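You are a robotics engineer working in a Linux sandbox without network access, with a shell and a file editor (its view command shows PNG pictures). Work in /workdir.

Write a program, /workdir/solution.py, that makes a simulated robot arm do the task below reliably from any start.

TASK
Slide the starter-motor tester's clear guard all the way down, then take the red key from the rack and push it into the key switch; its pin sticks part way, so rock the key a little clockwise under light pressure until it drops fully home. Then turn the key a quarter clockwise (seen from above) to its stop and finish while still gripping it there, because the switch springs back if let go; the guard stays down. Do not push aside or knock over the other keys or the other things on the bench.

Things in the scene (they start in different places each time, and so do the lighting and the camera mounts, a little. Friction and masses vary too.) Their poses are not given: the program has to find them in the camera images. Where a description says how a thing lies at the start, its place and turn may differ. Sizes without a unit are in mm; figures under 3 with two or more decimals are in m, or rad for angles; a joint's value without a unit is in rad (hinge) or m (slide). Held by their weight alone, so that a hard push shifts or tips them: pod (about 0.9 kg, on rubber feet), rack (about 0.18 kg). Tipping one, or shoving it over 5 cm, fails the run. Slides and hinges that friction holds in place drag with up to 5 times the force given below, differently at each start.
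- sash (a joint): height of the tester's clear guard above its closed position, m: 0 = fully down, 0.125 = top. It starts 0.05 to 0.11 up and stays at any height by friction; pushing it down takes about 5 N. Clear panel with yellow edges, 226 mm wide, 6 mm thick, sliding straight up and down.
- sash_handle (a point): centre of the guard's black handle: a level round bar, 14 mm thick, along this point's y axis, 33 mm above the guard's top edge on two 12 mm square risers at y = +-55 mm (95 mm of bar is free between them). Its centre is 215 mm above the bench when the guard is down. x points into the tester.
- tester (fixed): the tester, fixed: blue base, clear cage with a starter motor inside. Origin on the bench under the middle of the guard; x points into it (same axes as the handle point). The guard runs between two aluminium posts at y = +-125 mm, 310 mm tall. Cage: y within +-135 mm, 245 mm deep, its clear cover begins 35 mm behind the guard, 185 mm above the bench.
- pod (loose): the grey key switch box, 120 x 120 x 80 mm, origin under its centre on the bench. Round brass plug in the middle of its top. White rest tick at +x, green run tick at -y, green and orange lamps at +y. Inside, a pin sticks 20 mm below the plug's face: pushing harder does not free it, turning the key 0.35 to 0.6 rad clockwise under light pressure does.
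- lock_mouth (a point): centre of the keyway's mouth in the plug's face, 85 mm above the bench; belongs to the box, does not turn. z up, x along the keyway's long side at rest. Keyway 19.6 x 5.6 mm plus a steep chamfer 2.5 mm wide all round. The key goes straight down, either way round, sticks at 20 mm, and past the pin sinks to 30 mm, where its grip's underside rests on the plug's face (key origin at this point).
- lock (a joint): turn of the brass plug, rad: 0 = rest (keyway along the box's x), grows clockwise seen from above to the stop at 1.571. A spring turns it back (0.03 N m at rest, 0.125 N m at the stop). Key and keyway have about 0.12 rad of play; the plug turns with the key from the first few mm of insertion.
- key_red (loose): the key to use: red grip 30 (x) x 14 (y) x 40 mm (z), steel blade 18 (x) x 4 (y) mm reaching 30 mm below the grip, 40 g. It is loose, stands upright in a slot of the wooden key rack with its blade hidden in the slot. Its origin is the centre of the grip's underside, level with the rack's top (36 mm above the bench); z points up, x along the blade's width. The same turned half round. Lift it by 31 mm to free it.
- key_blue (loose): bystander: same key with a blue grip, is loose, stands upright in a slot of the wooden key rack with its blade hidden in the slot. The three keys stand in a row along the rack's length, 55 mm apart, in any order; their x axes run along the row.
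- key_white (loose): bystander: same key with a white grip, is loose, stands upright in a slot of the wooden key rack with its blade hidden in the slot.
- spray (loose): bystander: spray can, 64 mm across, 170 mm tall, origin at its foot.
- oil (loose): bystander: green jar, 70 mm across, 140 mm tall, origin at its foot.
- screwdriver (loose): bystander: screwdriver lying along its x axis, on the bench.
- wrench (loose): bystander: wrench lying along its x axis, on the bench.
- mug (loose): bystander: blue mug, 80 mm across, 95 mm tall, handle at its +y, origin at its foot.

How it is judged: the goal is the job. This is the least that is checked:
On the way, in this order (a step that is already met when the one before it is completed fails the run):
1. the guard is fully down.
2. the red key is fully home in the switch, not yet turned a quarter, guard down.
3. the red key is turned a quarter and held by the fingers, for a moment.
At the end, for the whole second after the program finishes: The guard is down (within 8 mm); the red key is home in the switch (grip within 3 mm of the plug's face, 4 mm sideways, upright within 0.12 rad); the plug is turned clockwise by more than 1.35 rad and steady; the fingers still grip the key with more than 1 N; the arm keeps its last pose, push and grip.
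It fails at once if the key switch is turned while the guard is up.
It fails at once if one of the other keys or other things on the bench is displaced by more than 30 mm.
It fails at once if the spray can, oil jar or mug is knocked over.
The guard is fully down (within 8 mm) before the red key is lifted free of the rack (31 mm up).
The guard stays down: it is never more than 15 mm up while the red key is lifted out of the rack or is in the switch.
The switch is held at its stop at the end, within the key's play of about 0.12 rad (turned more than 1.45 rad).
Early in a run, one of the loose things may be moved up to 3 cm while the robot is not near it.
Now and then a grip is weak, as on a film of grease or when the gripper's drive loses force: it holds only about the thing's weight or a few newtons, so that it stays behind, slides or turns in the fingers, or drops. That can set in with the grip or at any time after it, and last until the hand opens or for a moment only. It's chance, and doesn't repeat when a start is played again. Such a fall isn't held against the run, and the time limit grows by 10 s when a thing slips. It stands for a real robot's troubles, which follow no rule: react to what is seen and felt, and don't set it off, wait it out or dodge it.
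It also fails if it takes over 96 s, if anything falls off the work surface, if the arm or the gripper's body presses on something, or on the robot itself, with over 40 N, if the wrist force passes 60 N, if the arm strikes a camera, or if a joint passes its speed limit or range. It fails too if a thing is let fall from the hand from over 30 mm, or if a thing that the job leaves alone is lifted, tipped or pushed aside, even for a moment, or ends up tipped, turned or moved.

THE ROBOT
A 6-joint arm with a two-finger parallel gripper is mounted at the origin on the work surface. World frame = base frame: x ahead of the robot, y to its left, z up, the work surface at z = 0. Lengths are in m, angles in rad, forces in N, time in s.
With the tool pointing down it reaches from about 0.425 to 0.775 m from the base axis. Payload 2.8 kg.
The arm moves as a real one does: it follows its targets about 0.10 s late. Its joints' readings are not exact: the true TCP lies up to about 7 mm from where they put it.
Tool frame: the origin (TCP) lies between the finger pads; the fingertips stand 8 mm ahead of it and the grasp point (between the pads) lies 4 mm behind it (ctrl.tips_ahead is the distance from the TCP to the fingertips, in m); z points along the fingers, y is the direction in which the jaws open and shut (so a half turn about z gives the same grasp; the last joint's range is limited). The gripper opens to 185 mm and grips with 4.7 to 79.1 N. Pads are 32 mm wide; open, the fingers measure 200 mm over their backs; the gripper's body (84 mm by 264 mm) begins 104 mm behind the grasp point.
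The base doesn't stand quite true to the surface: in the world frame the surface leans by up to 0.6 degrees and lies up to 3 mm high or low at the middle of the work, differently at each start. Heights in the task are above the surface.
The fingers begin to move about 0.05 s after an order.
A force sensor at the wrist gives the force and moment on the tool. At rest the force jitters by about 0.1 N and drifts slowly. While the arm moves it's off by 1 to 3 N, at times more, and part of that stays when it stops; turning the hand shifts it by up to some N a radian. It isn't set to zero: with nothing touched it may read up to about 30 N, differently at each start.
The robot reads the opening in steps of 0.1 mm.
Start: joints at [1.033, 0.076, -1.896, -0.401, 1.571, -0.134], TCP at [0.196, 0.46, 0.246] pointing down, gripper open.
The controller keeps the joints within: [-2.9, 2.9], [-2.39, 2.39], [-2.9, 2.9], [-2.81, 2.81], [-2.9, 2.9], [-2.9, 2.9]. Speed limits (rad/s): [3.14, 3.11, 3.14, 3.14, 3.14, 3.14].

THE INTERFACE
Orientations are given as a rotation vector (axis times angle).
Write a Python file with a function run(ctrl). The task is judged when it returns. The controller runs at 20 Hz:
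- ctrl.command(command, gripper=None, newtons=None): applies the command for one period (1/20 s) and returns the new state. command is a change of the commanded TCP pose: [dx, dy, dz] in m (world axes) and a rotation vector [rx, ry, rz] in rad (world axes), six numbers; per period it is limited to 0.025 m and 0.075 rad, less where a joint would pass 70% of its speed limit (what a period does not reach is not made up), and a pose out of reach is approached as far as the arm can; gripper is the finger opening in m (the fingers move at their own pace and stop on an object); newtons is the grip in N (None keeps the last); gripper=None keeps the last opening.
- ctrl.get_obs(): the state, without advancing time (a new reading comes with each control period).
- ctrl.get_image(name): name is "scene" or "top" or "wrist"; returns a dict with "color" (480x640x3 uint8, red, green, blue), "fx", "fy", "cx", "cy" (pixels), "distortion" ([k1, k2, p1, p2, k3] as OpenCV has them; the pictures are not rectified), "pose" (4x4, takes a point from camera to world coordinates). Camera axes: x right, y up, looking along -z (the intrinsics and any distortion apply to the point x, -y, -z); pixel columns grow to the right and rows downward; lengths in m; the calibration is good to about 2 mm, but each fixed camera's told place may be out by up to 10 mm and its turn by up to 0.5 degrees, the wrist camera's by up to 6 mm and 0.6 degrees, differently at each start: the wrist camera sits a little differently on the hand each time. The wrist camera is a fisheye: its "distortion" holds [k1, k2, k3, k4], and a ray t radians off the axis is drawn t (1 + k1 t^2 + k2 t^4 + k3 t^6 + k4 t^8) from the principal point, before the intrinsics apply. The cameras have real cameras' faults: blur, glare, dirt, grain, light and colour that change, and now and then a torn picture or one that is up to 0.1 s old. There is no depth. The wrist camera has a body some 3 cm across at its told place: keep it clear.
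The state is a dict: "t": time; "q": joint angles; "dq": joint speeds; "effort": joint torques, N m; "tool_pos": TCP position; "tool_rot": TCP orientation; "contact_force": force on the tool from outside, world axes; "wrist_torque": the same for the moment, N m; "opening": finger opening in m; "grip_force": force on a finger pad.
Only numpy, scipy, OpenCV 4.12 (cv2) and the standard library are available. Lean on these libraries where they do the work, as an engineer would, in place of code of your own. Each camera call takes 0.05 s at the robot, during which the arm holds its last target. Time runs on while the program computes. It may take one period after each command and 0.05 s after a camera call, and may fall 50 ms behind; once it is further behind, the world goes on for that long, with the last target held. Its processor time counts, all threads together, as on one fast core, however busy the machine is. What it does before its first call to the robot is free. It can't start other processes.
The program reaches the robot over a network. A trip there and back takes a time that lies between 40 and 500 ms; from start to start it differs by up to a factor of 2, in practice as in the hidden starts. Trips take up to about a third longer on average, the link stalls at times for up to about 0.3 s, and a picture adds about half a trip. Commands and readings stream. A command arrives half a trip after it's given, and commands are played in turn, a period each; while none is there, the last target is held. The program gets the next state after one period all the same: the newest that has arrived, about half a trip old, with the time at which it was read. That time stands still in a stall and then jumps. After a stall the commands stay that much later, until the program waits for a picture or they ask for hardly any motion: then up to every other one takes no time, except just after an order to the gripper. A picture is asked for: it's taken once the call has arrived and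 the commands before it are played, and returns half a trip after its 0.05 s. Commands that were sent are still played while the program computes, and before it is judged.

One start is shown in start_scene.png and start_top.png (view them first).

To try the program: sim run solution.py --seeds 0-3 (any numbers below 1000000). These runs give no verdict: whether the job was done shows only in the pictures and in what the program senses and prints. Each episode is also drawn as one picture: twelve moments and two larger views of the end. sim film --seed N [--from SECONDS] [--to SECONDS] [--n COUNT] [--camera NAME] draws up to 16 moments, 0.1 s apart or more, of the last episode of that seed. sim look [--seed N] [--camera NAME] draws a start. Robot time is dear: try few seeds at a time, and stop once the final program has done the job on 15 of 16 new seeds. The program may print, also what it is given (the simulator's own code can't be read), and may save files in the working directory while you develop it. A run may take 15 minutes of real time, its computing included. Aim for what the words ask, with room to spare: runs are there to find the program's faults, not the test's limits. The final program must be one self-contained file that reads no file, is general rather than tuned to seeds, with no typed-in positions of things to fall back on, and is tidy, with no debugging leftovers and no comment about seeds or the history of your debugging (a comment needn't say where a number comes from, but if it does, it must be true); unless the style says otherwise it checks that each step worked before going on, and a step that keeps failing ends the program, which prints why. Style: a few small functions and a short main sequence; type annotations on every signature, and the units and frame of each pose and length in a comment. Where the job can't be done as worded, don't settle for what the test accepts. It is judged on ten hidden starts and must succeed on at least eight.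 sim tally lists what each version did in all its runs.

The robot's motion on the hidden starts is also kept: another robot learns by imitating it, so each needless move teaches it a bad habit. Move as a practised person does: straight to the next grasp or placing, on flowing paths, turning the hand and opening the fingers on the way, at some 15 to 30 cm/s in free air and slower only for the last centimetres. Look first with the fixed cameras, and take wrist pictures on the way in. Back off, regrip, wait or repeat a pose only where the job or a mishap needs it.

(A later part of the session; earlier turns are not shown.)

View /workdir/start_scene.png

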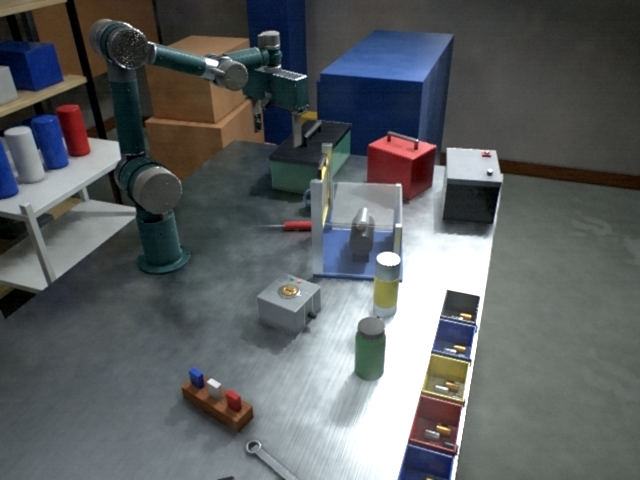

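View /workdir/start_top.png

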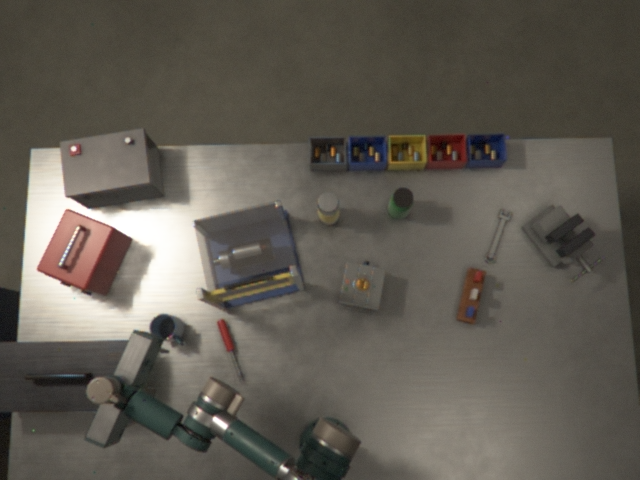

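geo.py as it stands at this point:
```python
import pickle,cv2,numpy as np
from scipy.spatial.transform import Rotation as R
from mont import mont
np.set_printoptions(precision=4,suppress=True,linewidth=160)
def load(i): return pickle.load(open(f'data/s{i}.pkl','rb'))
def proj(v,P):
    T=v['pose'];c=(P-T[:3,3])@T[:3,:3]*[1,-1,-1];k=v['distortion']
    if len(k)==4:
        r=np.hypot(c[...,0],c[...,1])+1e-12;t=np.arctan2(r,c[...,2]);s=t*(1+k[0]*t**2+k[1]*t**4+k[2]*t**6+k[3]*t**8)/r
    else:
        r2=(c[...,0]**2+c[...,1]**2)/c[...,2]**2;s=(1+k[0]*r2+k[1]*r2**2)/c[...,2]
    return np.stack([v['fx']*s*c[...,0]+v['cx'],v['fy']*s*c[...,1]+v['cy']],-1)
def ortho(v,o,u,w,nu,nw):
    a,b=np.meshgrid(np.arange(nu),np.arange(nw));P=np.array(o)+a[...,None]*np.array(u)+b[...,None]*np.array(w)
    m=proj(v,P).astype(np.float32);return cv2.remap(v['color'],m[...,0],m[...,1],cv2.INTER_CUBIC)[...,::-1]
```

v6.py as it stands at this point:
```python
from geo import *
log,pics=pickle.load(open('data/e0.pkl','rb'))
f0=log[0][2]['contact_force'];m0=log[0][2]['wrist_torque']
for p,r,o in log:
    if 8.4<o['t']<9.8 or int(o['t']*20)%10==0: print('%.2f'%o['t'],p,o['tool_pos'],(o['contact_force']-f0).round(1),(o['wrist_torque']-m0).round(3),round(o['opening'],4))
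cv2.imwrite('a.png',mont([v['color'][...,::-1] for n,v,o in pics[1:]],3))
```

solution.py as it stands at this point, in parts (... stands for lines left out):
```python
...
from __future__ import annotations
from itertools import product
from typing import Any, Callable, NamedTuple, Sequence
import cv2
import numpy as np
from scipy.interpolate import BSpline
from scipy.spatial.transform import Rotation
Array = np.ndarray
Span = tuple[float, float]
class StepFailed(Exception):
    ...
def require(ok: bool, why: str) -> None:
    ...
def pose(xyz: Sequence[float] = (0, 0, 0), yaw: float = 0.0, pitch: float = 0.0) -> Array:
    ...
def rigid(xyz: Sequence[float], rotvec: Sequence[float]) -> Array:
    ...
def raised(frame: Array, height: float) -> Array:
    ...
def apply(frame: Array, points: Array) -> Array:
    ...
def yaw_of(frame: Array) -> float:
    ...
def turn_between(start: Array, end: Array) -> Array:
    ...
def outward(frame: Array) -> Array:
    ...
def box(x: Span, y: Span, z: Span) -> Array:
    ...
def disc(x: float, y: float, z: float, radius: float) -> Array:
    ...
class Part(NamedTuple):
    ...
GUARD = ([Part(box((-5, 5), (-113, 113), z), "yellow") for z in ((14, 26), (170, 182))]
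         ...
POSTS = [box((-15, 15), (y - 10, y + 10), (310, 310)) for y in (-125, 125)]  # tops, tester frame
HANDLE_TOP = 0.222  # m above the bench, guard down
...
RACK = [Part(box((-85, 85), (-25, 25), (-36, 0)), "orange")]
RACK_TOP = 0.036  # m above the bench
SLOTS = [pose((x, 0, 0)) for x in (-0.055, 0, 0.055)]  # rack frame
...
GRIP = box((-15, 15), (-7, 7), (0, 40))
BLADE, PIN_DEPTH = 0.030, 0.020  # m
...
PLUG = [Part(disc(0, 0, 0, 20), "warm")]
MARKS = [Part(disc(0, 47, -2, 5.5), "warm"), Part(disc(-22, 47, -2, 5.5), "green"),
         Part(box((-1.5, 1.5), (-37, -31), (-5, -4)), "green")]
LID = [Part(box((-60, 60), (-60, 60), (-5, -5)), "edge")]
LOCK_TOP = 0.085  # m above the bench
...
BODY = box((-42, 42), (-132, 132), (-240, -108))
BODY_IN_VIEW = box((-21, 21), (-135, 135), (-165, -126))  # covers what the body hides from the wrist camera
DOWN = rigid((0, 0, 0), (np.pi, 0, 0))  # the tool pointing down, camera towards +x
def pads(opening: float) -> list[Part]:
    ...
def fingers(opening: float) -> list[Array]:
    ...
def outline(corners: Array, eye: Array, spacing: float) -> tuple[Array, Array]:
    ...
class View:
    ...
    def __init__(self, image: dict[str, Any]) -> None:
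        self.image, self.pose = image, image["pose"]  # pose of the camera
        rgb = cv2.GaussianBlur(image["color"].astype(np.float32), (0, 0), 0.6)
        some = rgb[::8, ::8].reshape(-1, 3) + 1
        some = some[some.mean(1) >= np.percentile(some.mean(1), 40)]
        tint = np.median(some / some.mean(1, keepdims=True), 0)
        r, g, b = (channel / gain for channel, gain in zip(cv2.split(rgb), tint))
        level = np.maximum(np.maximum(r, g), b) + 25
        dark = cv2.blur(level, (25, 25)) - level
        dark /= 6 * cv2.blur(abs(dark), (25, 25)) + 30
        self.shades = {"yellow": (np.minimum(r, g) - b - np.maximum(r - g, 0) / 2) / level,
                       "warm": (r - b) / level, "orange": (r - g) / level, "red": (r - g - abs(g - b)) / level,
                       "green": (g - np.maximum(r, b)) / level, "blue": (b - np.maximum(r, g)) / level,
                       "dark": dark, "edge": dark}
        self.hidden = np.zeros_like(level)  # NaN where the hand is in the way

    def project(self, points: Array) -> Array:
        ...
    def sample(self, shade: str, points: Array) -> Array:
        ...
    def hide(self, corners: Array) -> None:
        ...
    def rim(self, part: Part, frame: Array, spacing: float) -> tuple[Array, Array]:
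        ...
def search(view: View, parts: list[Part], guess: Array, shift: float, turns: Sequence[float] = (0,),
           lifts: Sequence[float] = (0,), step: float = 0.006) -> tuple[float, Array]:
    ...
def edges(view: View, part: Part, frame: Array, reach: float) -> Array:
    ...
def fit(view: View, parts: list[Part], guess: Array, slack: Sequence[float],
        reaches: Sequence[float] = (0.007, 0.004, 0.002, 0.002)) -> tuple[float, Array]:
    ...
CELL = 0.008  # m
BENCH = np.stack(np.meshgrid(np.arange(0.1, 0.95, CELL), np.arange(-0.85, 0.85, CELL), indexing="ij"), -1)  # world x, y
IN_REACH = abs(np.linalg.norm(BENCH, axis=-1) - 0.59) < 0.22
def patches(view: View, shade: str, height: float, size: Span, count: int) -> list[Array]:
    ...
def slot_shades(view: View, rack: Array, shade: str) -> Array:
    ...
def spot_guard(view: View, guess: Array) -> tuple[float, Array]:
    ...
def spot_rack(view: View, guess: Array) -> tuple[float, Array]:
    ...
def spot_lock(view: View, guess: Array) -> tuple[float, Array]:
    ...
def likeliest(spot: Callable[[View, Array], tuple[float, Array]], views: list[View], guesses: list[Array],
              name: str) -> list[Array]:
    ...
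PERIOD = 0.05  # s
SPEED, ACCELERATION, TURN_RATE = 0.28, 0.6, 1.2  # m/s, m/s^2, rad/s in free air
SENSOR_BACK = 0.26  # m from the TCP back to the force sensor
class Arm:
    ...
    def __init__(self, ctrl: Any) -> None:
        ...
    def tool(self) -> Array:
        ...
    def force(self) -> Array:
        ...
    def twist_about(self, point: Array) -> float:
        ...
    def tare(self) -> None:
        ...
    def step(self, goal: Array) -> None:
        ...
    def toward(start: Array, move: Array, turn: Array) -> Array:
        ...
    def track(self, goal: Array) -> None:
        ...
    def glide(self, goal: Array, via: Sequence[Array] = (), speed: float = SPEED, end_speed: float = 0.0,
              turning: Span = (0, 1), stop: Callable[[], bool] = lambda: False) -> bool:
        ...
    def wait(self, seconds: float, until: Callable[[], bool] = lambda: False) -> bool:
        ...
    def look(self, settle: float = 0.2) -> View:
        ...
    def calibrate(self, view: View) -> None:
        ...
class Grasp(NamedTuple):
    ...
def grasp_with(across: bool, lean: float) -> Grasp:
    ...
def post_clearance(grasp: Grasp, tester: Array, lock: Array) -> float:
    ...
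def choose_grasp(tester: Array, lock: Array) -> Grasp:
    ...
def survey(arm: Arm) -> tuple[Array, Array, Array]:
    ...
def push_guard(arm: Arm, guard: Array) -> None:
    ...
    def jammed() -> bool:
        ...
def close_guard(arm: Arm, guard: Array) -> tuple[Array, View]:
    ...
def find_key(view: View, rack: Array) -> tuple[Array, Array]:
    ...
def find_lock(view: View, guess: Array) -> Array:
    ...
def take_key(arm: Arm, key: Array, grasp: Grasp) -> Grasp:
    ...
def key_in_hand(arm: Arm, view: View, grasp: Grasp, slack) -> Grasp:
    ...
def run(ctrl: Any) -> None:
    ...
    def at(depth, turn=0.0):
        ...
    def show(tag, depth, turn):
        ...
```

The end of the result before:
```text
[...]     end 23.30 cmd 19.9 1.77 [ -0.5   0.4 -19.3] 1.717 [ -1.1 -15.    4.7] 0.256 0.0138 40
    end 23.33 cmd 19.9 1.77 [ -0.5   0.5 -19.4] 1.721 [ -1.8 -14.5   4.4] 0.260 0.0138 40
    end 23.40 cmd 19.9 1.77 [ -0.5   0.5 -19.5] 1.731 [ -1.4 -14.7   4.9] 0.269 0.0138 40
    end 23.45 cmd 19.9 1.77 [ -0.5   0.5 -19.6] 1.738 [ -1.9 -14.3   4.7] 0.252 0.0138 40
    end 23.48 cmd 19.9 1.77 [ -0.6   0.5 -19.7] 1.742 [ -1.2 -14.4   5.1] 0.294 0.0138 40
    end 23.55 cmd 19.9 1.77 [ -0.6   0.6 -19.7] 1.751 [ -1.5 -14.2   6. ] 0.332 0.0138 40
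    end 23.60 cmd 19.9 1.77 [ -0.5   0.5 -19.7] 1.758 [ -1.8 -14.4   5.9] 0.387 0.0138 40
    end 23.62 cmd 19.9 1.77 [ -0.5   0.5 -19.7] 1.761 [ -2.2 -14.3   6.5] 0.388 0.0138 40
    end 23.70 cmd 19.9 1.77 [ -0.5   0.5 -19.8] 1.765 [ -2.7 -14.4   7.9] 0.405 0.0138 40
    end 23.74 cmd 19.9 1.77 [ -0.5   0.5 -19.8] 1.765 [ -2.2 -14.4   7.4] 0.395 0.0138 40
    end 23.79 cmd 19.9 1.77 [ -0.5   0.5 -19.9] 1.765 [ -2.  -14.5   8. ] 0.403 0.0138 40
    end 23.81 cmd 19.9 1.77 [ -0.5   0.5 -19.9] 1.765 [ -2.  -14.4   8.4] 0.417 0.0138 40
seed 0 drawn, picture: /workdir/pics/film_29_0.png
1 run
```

```bash
cd /workdir; cat > t3.py <<'E'
import sys
from geo import pickle,mont
from solution import *
np.set_printoptions(precision=4,suppress=True,linewidth=160)
def draw(v,items,S=6,half=50,c=None):
    if c is None:c=v.project(np.mean([apply(f,p.corners).mean(0) for P,f in items for p in P],0))
    M=np.array([[S,0,half*S-S*c[0]],[0,S,half*S-S*c[1]]],float)
    im=cv2.warpAffine(v.image['color'][...,::-1].copy(),M,(int(2*half*S),)*2,flags=cv2.INTER_CUBIC)
    im=np.clip(im*float(min(4,250/max(np.percentile(im,95),1))),0,255).astype(np.uint8)
    for P,f in items:
      for p in P:
        for q in v.project(apply(f,v.rim(p,f,.003)[0]))@M[:,:2].T+M[:,2]: cv2.circle(im,(int(round(q[0])),int(round(q[1]))),1,(255,255,0),-1)
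    return im
class Fake:
    def __init__(s,seed):
        s.log,s.pics=pickle.load(open(f'data/run{seed}.pkl','rb'));s.i=2
    def get_obs(s): return s.pics[s.i][2]
    def get_image(s,n): return s.pics[s.i][1]
def views(seed):
    f=Fake(seed);a=Arm(f)
    for f.i in range(2,len(f.pics)):
        if f.pics[f.i][0]=='wrist':
            v=a.look(0);yield v,a.tool,a.obs
if __name__=='__main__':
    V=list(views(0));g=grasp_with(False,0);K=[Part(apply(np.linalg.inv(g.tool),GRIP),'red')]
    lock=pose([0.4493,-0.0483,0.0868],.1835);rack=pose([0.4062,-0.33,0.0355],-.7978)
    ims=[draw(V[1][0],[(GUARD,pose([0.5639,0.3891,0.0663],-.3217))],S=2.5,half=120),draw(V[2][0],[(RACK,rack),([Part(GRIP,'red')],rack@SLOTS[2])],S=4,half=75),draw(V[2][0],[(pads(.04),V[2][1])])]
    ims+=[draw(V[3][0],[(K,V[3][1])],S=10,half=30),draw(V[3][0],[(PLUG+MARKS+LID,lock)],S=4,half=75),draw(V[4][0],[(K,V[4][1]),(PLUG+MARKS,lock)])]
    cv2.imwrite('a.png',mont(ims,3))
E
python3 t3.py
```

View /workdir/a.png

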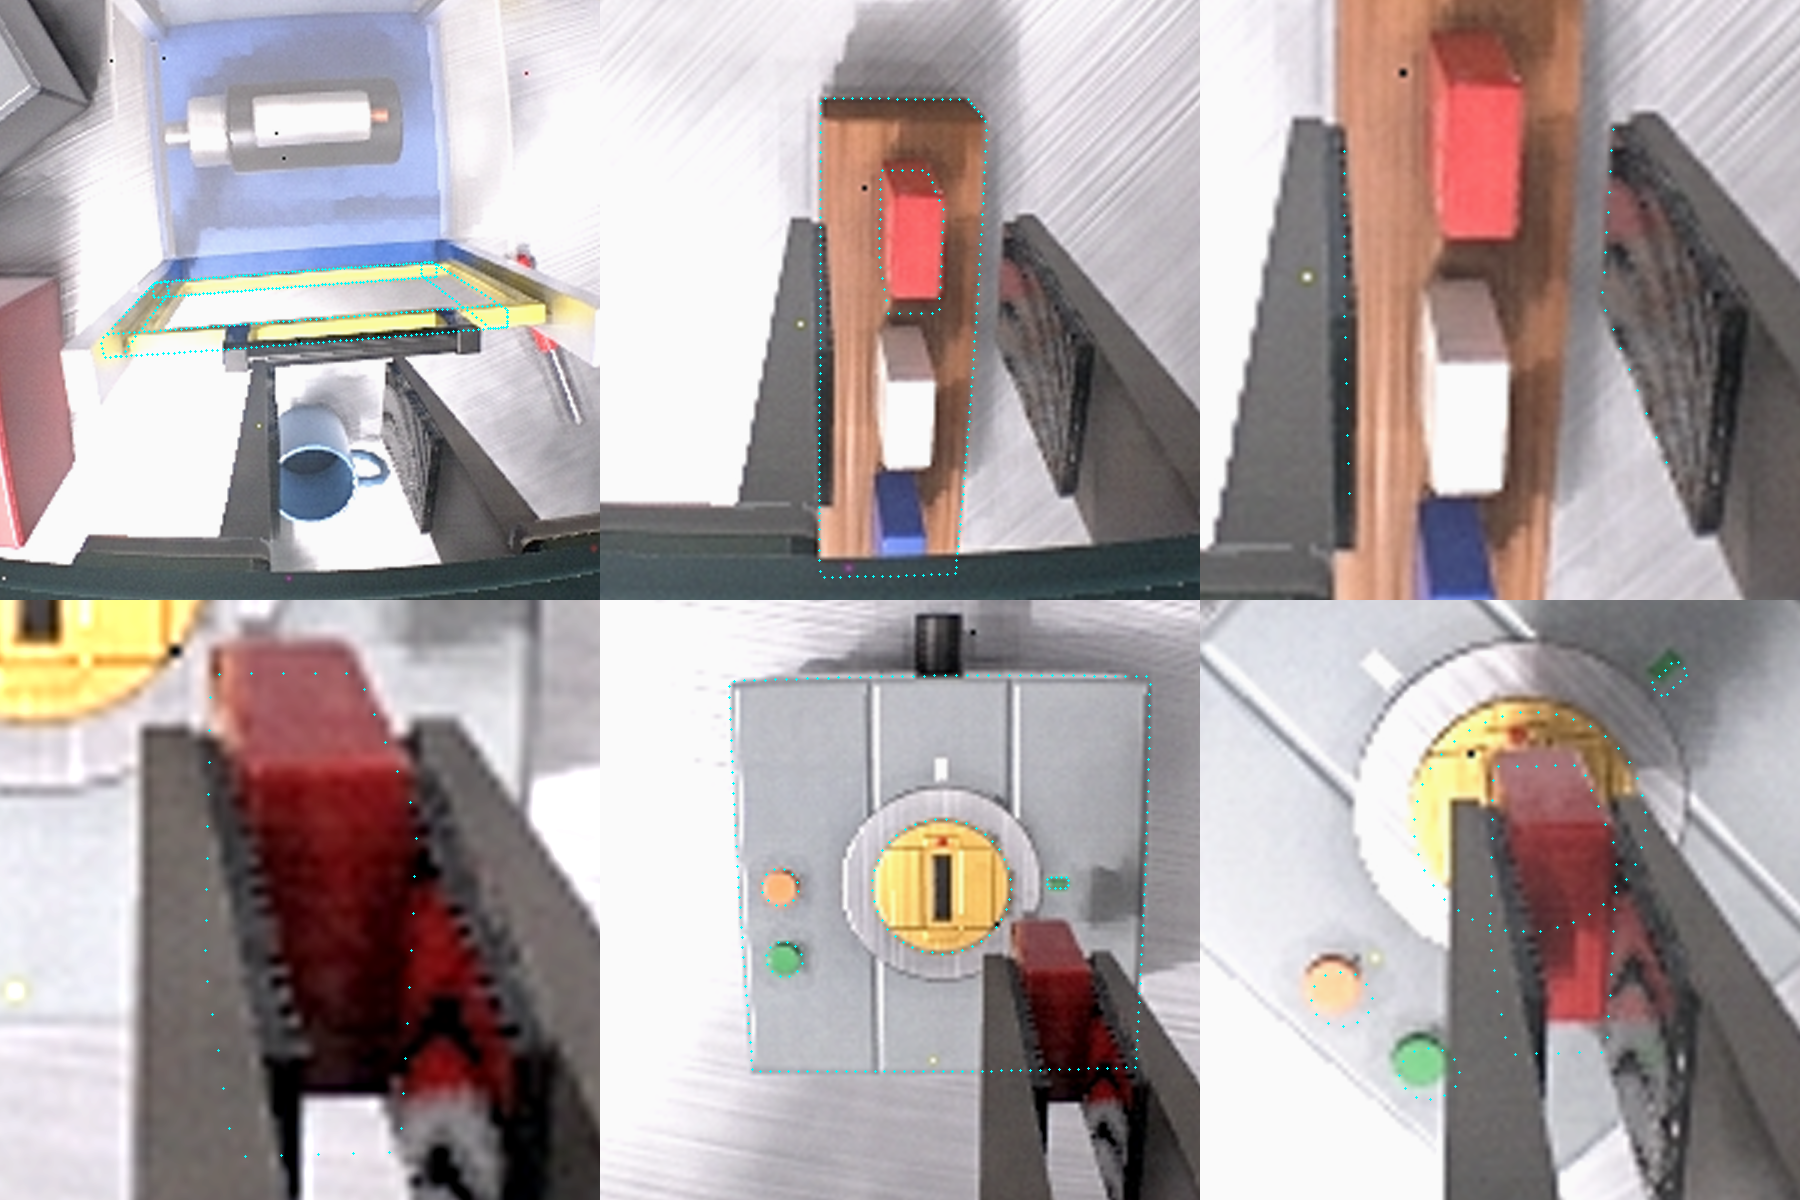

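```bash
cd /workdir; python3 - <<'E'
s=open('solution.py').read()
s=s.replace("dark = cv2.blur(level, (25, 25)) - level","dark = cv2.blur(g, (25, 25)) - g")
open('solution.py','w').write(s)
E
cat > t4.py <<'E'
from t3 import *
log,pics=pickle.load(open('data/e0.pkl','rb'))
class F2(Fake):
    def __init__(s): s.pics=[('wrist',v,o) for n,v,o in pics];s.i=0
f=F2();a=Arm(f);E=[]
for f.i in range(8): E.append((a.look(0),a.tool,a.obs))
V=list(views(0))
def rep(v,P,fr):
    for p in P:
        r=edges(v,p,fr,.004);n=r[:,:3];out=[]
        key=np.round(n/.5).astype(int)
        for k in np.unique(key,axis=0):
            m=(key==k).all(1)
            if m.sum()>2: out.append('%s n%d %.1f'%(np.round(n[m].mean(0),1),m.sum(),np.median(r[m,6])*1000))
        print('   ',p.shade,' | '.join(out))
for v in (E[4][0],E[5][0],E[6][0],V[2][0]):
    P=[Part(GRIP+[.055,0,0],'red'),Part(GRIP-[.055,0,0],'blue')]
    r=spot_rack(v,pose([.41,-.33,.036],-.8))[1]
    m,r=fit(v,RACK+P,r,(.005,.005,.005,0,0,.05));print(m,r[:3,3],yaw_of(r));rep(v,RACK+P,r)
for v in (E[4][0],E[7][0],V[3][0]):
    l=find_lock(v,pose([.445,-.045,.085]));rep(v,MARKS+LID,l);print(np.median(edges(v,PLUG[0],l,.003)[:,6]))
H=[Part(box((-7,7),(-61,61),(208,222)),'dark')]
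ims=[]
for v,z in ((E[0][0],.07),(E[1][0],.07),(E[2][0],.07),(V[1][0],.07),(E[3][0],0)):
    g=search(v,GUARD+H*2,pose([.565,.37,z],-.32),.042,(-.1,0,.1),np.arange(-4,5)*.012,.007)[1]
    m,g=fit(v,GUARD+H,g,(.01,.01,.01,0,0,.1));print(m,g[:3,3],yaw_of(g));rep(v,GUARD+H,g)
    ims.append(draw(v,[(GUARD+H,g)],S=3,half=100))
cv2.imwrite('a.png',mont(ims,3))
E
python3 t4.py
```

View /workdir/a.png

```text
0.8888776827468982 [ 0.4034 -0.335   0.0296] -0.7867568782674982
    orange [-1.  -0.  -0.1] n13 -0.8 | [ 0.  -0.8  0.6] n33 -1.0 | [ 0.   0.9 -0.5] n33 0.1 | [0.9 0.  0.4] n8 -1.0 | [0.8 0.6 0. ] n4 -1.6
    red [-0.9 -0.5  0. ] n12 0.3 | [-0.9  0.  -0.3] n6 -0.3 | [ 0.  -0.8  0.6] n14 -0.3 | [ 0.   0.8 -0.5] n14 -0.3 | [0.9 0.  0.4] n6 -0.0 | [0.8 0.5 0. ] n12 -0.2
    blue [-1.  -0.1 -0. ] n17 0.0 | [ 0.  -0.8  0.6] n14 -0.2 | [ 0.   0.8 -0.5] n15 -0.6 | [1.  0.  0.2] n6 0.7 | [1.  0.3 0. ] n11 0.5
0.8854965889342511 [ 0.4078 -0.3319  0.033 ] -0.7964275360483077
    orange [-0.9  0.   0.4] n10 -1.5 | [ 0.  -1.   0.1] n33 -0.2 | [ 0.  1. -0.] n25 0.5 | [ 1. -0. -0.] n11 -2.6
    red [-1.   0.   0.1] n7 -0.1 | [ 0.  -1.   0.1] n15 0.7 | [ 0.   1.  -0.1] n15 -0.1 | [ 1.   0.  -0.1] n7 -0.1
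    blue [-0.9  0.   0.4] n7 -0.4 | [ 0.  -1.   0.1] n13 0.4 | [-0.  1. -0.] n22 -0.2 | [ 0.3 -1.   0. ] n8 -0.1 | [ 0.9  0.  -0.3] n7 -0.4
0.8448338954823565 [ 0.4068 -0.3318  0.0321] -0.7930605716001927
    orange [-0.9  0.   0.5] n10 -1.8 | [ 0.  -1.   0.2] n32 0.1 | [ 0.  1. -0.] n19 0.5 | [ 1. -0. -0.] n12 -1.5
    red [-1.   0.   0.2] n7 -1.3 | [-0.4  0.9  0. ] n3 -2.0 | [ 0.  -1.   0.1] n15 0.4 | [ 0.   1.  -0.1] n15 0.2 | [ 0.9 -0.5  0. ] n3 1.0 | [ 1.   0.  -0.1] n7 -0.3
    blue [-0.8  0.   0.5] n6 -0.3 | [ 0.  -1.   0.1] n13 0.2 | [-0.1  1.  -0. ] n23 -0.1 | [ 0.3 -1.   0. ] n10 -0.1 | [ 0.9  0.  -0.4] n7 0.1
0.8761739194286693 [ 0.4055 -0.3303  0.0327] -0.7937838925120392
    orange [ 0.  -1.   0.2] n30 -0.2 | [ 0.  1. -0.] n7 0.2 | [ 0.6 -0.8  0. ] n3 -0.5 | [ 1.   0.  -0.2] n10 -0.2
    red [-0.9  0.   0.4] n7 -1.9 | [ 0.  -1.   0.1] n13 0.7 | [-0.1  1.  -0. ] n21 0.2 | [ 0.4 -0.9  0. ] n7 0.7 | [ 1.   0.  -0.3] n7 2.7
    blue [ 0.1 -1.   0. ] n17 0.0 | [-0.   1.  -0.1] n17 -0.3 | [ 0.8  0.  -0.5] n7 -0.0
lock 0.706035603774718 [ 0.4472 -0.0468  0.0828] 0.1911569209015508
    warm 
    green 
    green [-1.   0.   0.2] n4 1.8 | [ 1.   0.  -0.2] n4 0.1
    edge [-0.9  0.   0.3] n23 -0.6 | [ 0.  -1.   0.2] n23 -0.9 | [0.  1.  0.1] n20 -2.2 | [ 1.   0.  -0.1] n24 2.8
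0.0001858631761440258
lock 0.8442811530078639 [ 0.4489 -0.0486  0.0852] 0.17818495865183281
    warm 
    green 
    green [-0.9  0.   0.3] n4 0.7 | [ 0.9  0.  -0.3] n4 -0.0
    edge [-0.9  0.   0.5] n8 -0.4 | [ 0.  -1.   0.3] n22 -0.8 | [0.  1.  0.1] n23 -2.0 | [ 1.   0.  -0.1] n24 -0.5
0.00010312128362235689
lock 0.7982589217202755 [ 0.4493 -0.0483  0.0868] 0.18131377916372884
    warm 
    green 
    green [-1.   0.   0.2] n4 0.7 | [ 1.   0.  -0.2] n4 -0.1
    edge [-0.9  0.   0.4] n16 0.3 | [ 0.  -1.   0.2] n17 -1.9 | [0.  1.  0.2] n23 -0.5 | [ 1.  0. -0.] n24 1.1
1.7026072791170135e-05
0.7906234767880171 [0.5568 0.3681 0.0745] -0.31517668856308206
    yellow [-0.7  0.  -0.7] n45 0.2 | [-0.1  1.   0. ] n3 0.6 | [0.7 0.  0.7] n45 1.2
    yellow [-0.5  0.  -0.9] n45 0.3 | [0.4 0.  0.9] n44 0.5
    yellow [-0.4 -0.9  0. ] n28 0.5 | [0.4 0.9 0. ] n28 0.2
    yellow [ 0.1 -1.  -0. ] n29 0.3 | [-0.1  1.   0. ] n27 0.3
    dark [-0.3 -1.   0. ] n3 -2.8 | [-0.4  0.  -0.9] n23 -2.4 | [-0.  1.  0.] n4 0.8 | [0.4 0.  0.9] n24 -2.8
0.6462599406299206 [0.5532 0.3712 0.0961] -0.32175815057017293
    yellow [-1.   0.  -0.2] n46 0.2 | [1.  0.  0.2] n45 0.4
    yellow [-1.   0.  -0.3] n45 0.2 | [0.9 0.  0.3] n45 0.7
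    yellow [-0.8 -0.6  0. ] n14 3.0 | [0.8 0.6 0. ] n14 0.1
    yellow [-0.7  0.8  0. ] n11 3.0 | [ 0.6 -0.8  0. ] n10 -0.1
    dark [-0.9  0.  -0.3] n24 -2.3 | [0.  1.  0.1] n3 -2.8 | [0.9 0.  0.4] n24 -3.1
0.6711157823444335 [0.5583 0.3696 0.0709] -0.3197751568806014
    yellow [-1.   0.   0.2] n45 0.1 | [ 1.   0.  -0.2] n46 -0.2
    yellow [-1.   0.   0.3] n39 -1.1 | [ 1.   0.  -0.3] n45 0.3
    yellow [-0.8  0.6  0. ] n13 -0.1 | [ 0.8 -0.5  0. ] n13 -2.6
    yellow [-0.7 -0.7  0. ] n10 -3.0 | [0.7 0.7 0. ] n11 2.0
    dark [-0.9  0.   0.4] n15 -3.6 | [0.  1.  0.2] n3 0.9 | [ 1.   0.  -0.3] n20 -0.7
0.6263134581797046 [0.5557 0.3706 0.0571] -0.32196162779639037
    yellow [-1.   0.   0.2] n45 0.2 | [ 1.   0.  -0.2] n45 0.1
    yellow [-1.   0.   0.3] n45 -0.8 | [ 1.   0.  -0.2] n45 -0.1
    yellow [-0.8  0.6  0. ] n13 -2.0 | [ 0.9 -0.5  0. ] n13 -0.1
    yellow [-0.6 -0.8  0. ] n9 -3.5 | [0.7 0.7 0. ] n9 0.7
    dark [-0.9  0.   0.3] n17 -2.0 | [ 0.  -0.9  0.3] n3 3.8 | [0.  1.  0.1] n3 2.4 | [ 1.   0.  -0.3] n24 -1.6
0.6333362086372423 [0.5591 0.371  0.0027] -0.3196159207513862
    yellow [-1.   0.   0.2] n45 0.4 | [ 1.   0.  -0.2] n45 -0.1
    yellow [-0.9  0.   0.4] n37 -1.1 | [ 1.   0.  -0.3] n38 0.7
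    yellow [-0.8  0.6  0. ] n14 -0.4 | [ 0.8 -0.5  0. ] n14 -2.6
    yellow [-0.7 -0.7  0. ] n11 -1.7 | [0.8 0.7 0. ] n12 0.9
    dark [-0.9  0.   0.4] n13 -4.0 | [0.  1.  0.2] n3 0.0 | [ 0.9  0.  -0.3] n16 0.0
```

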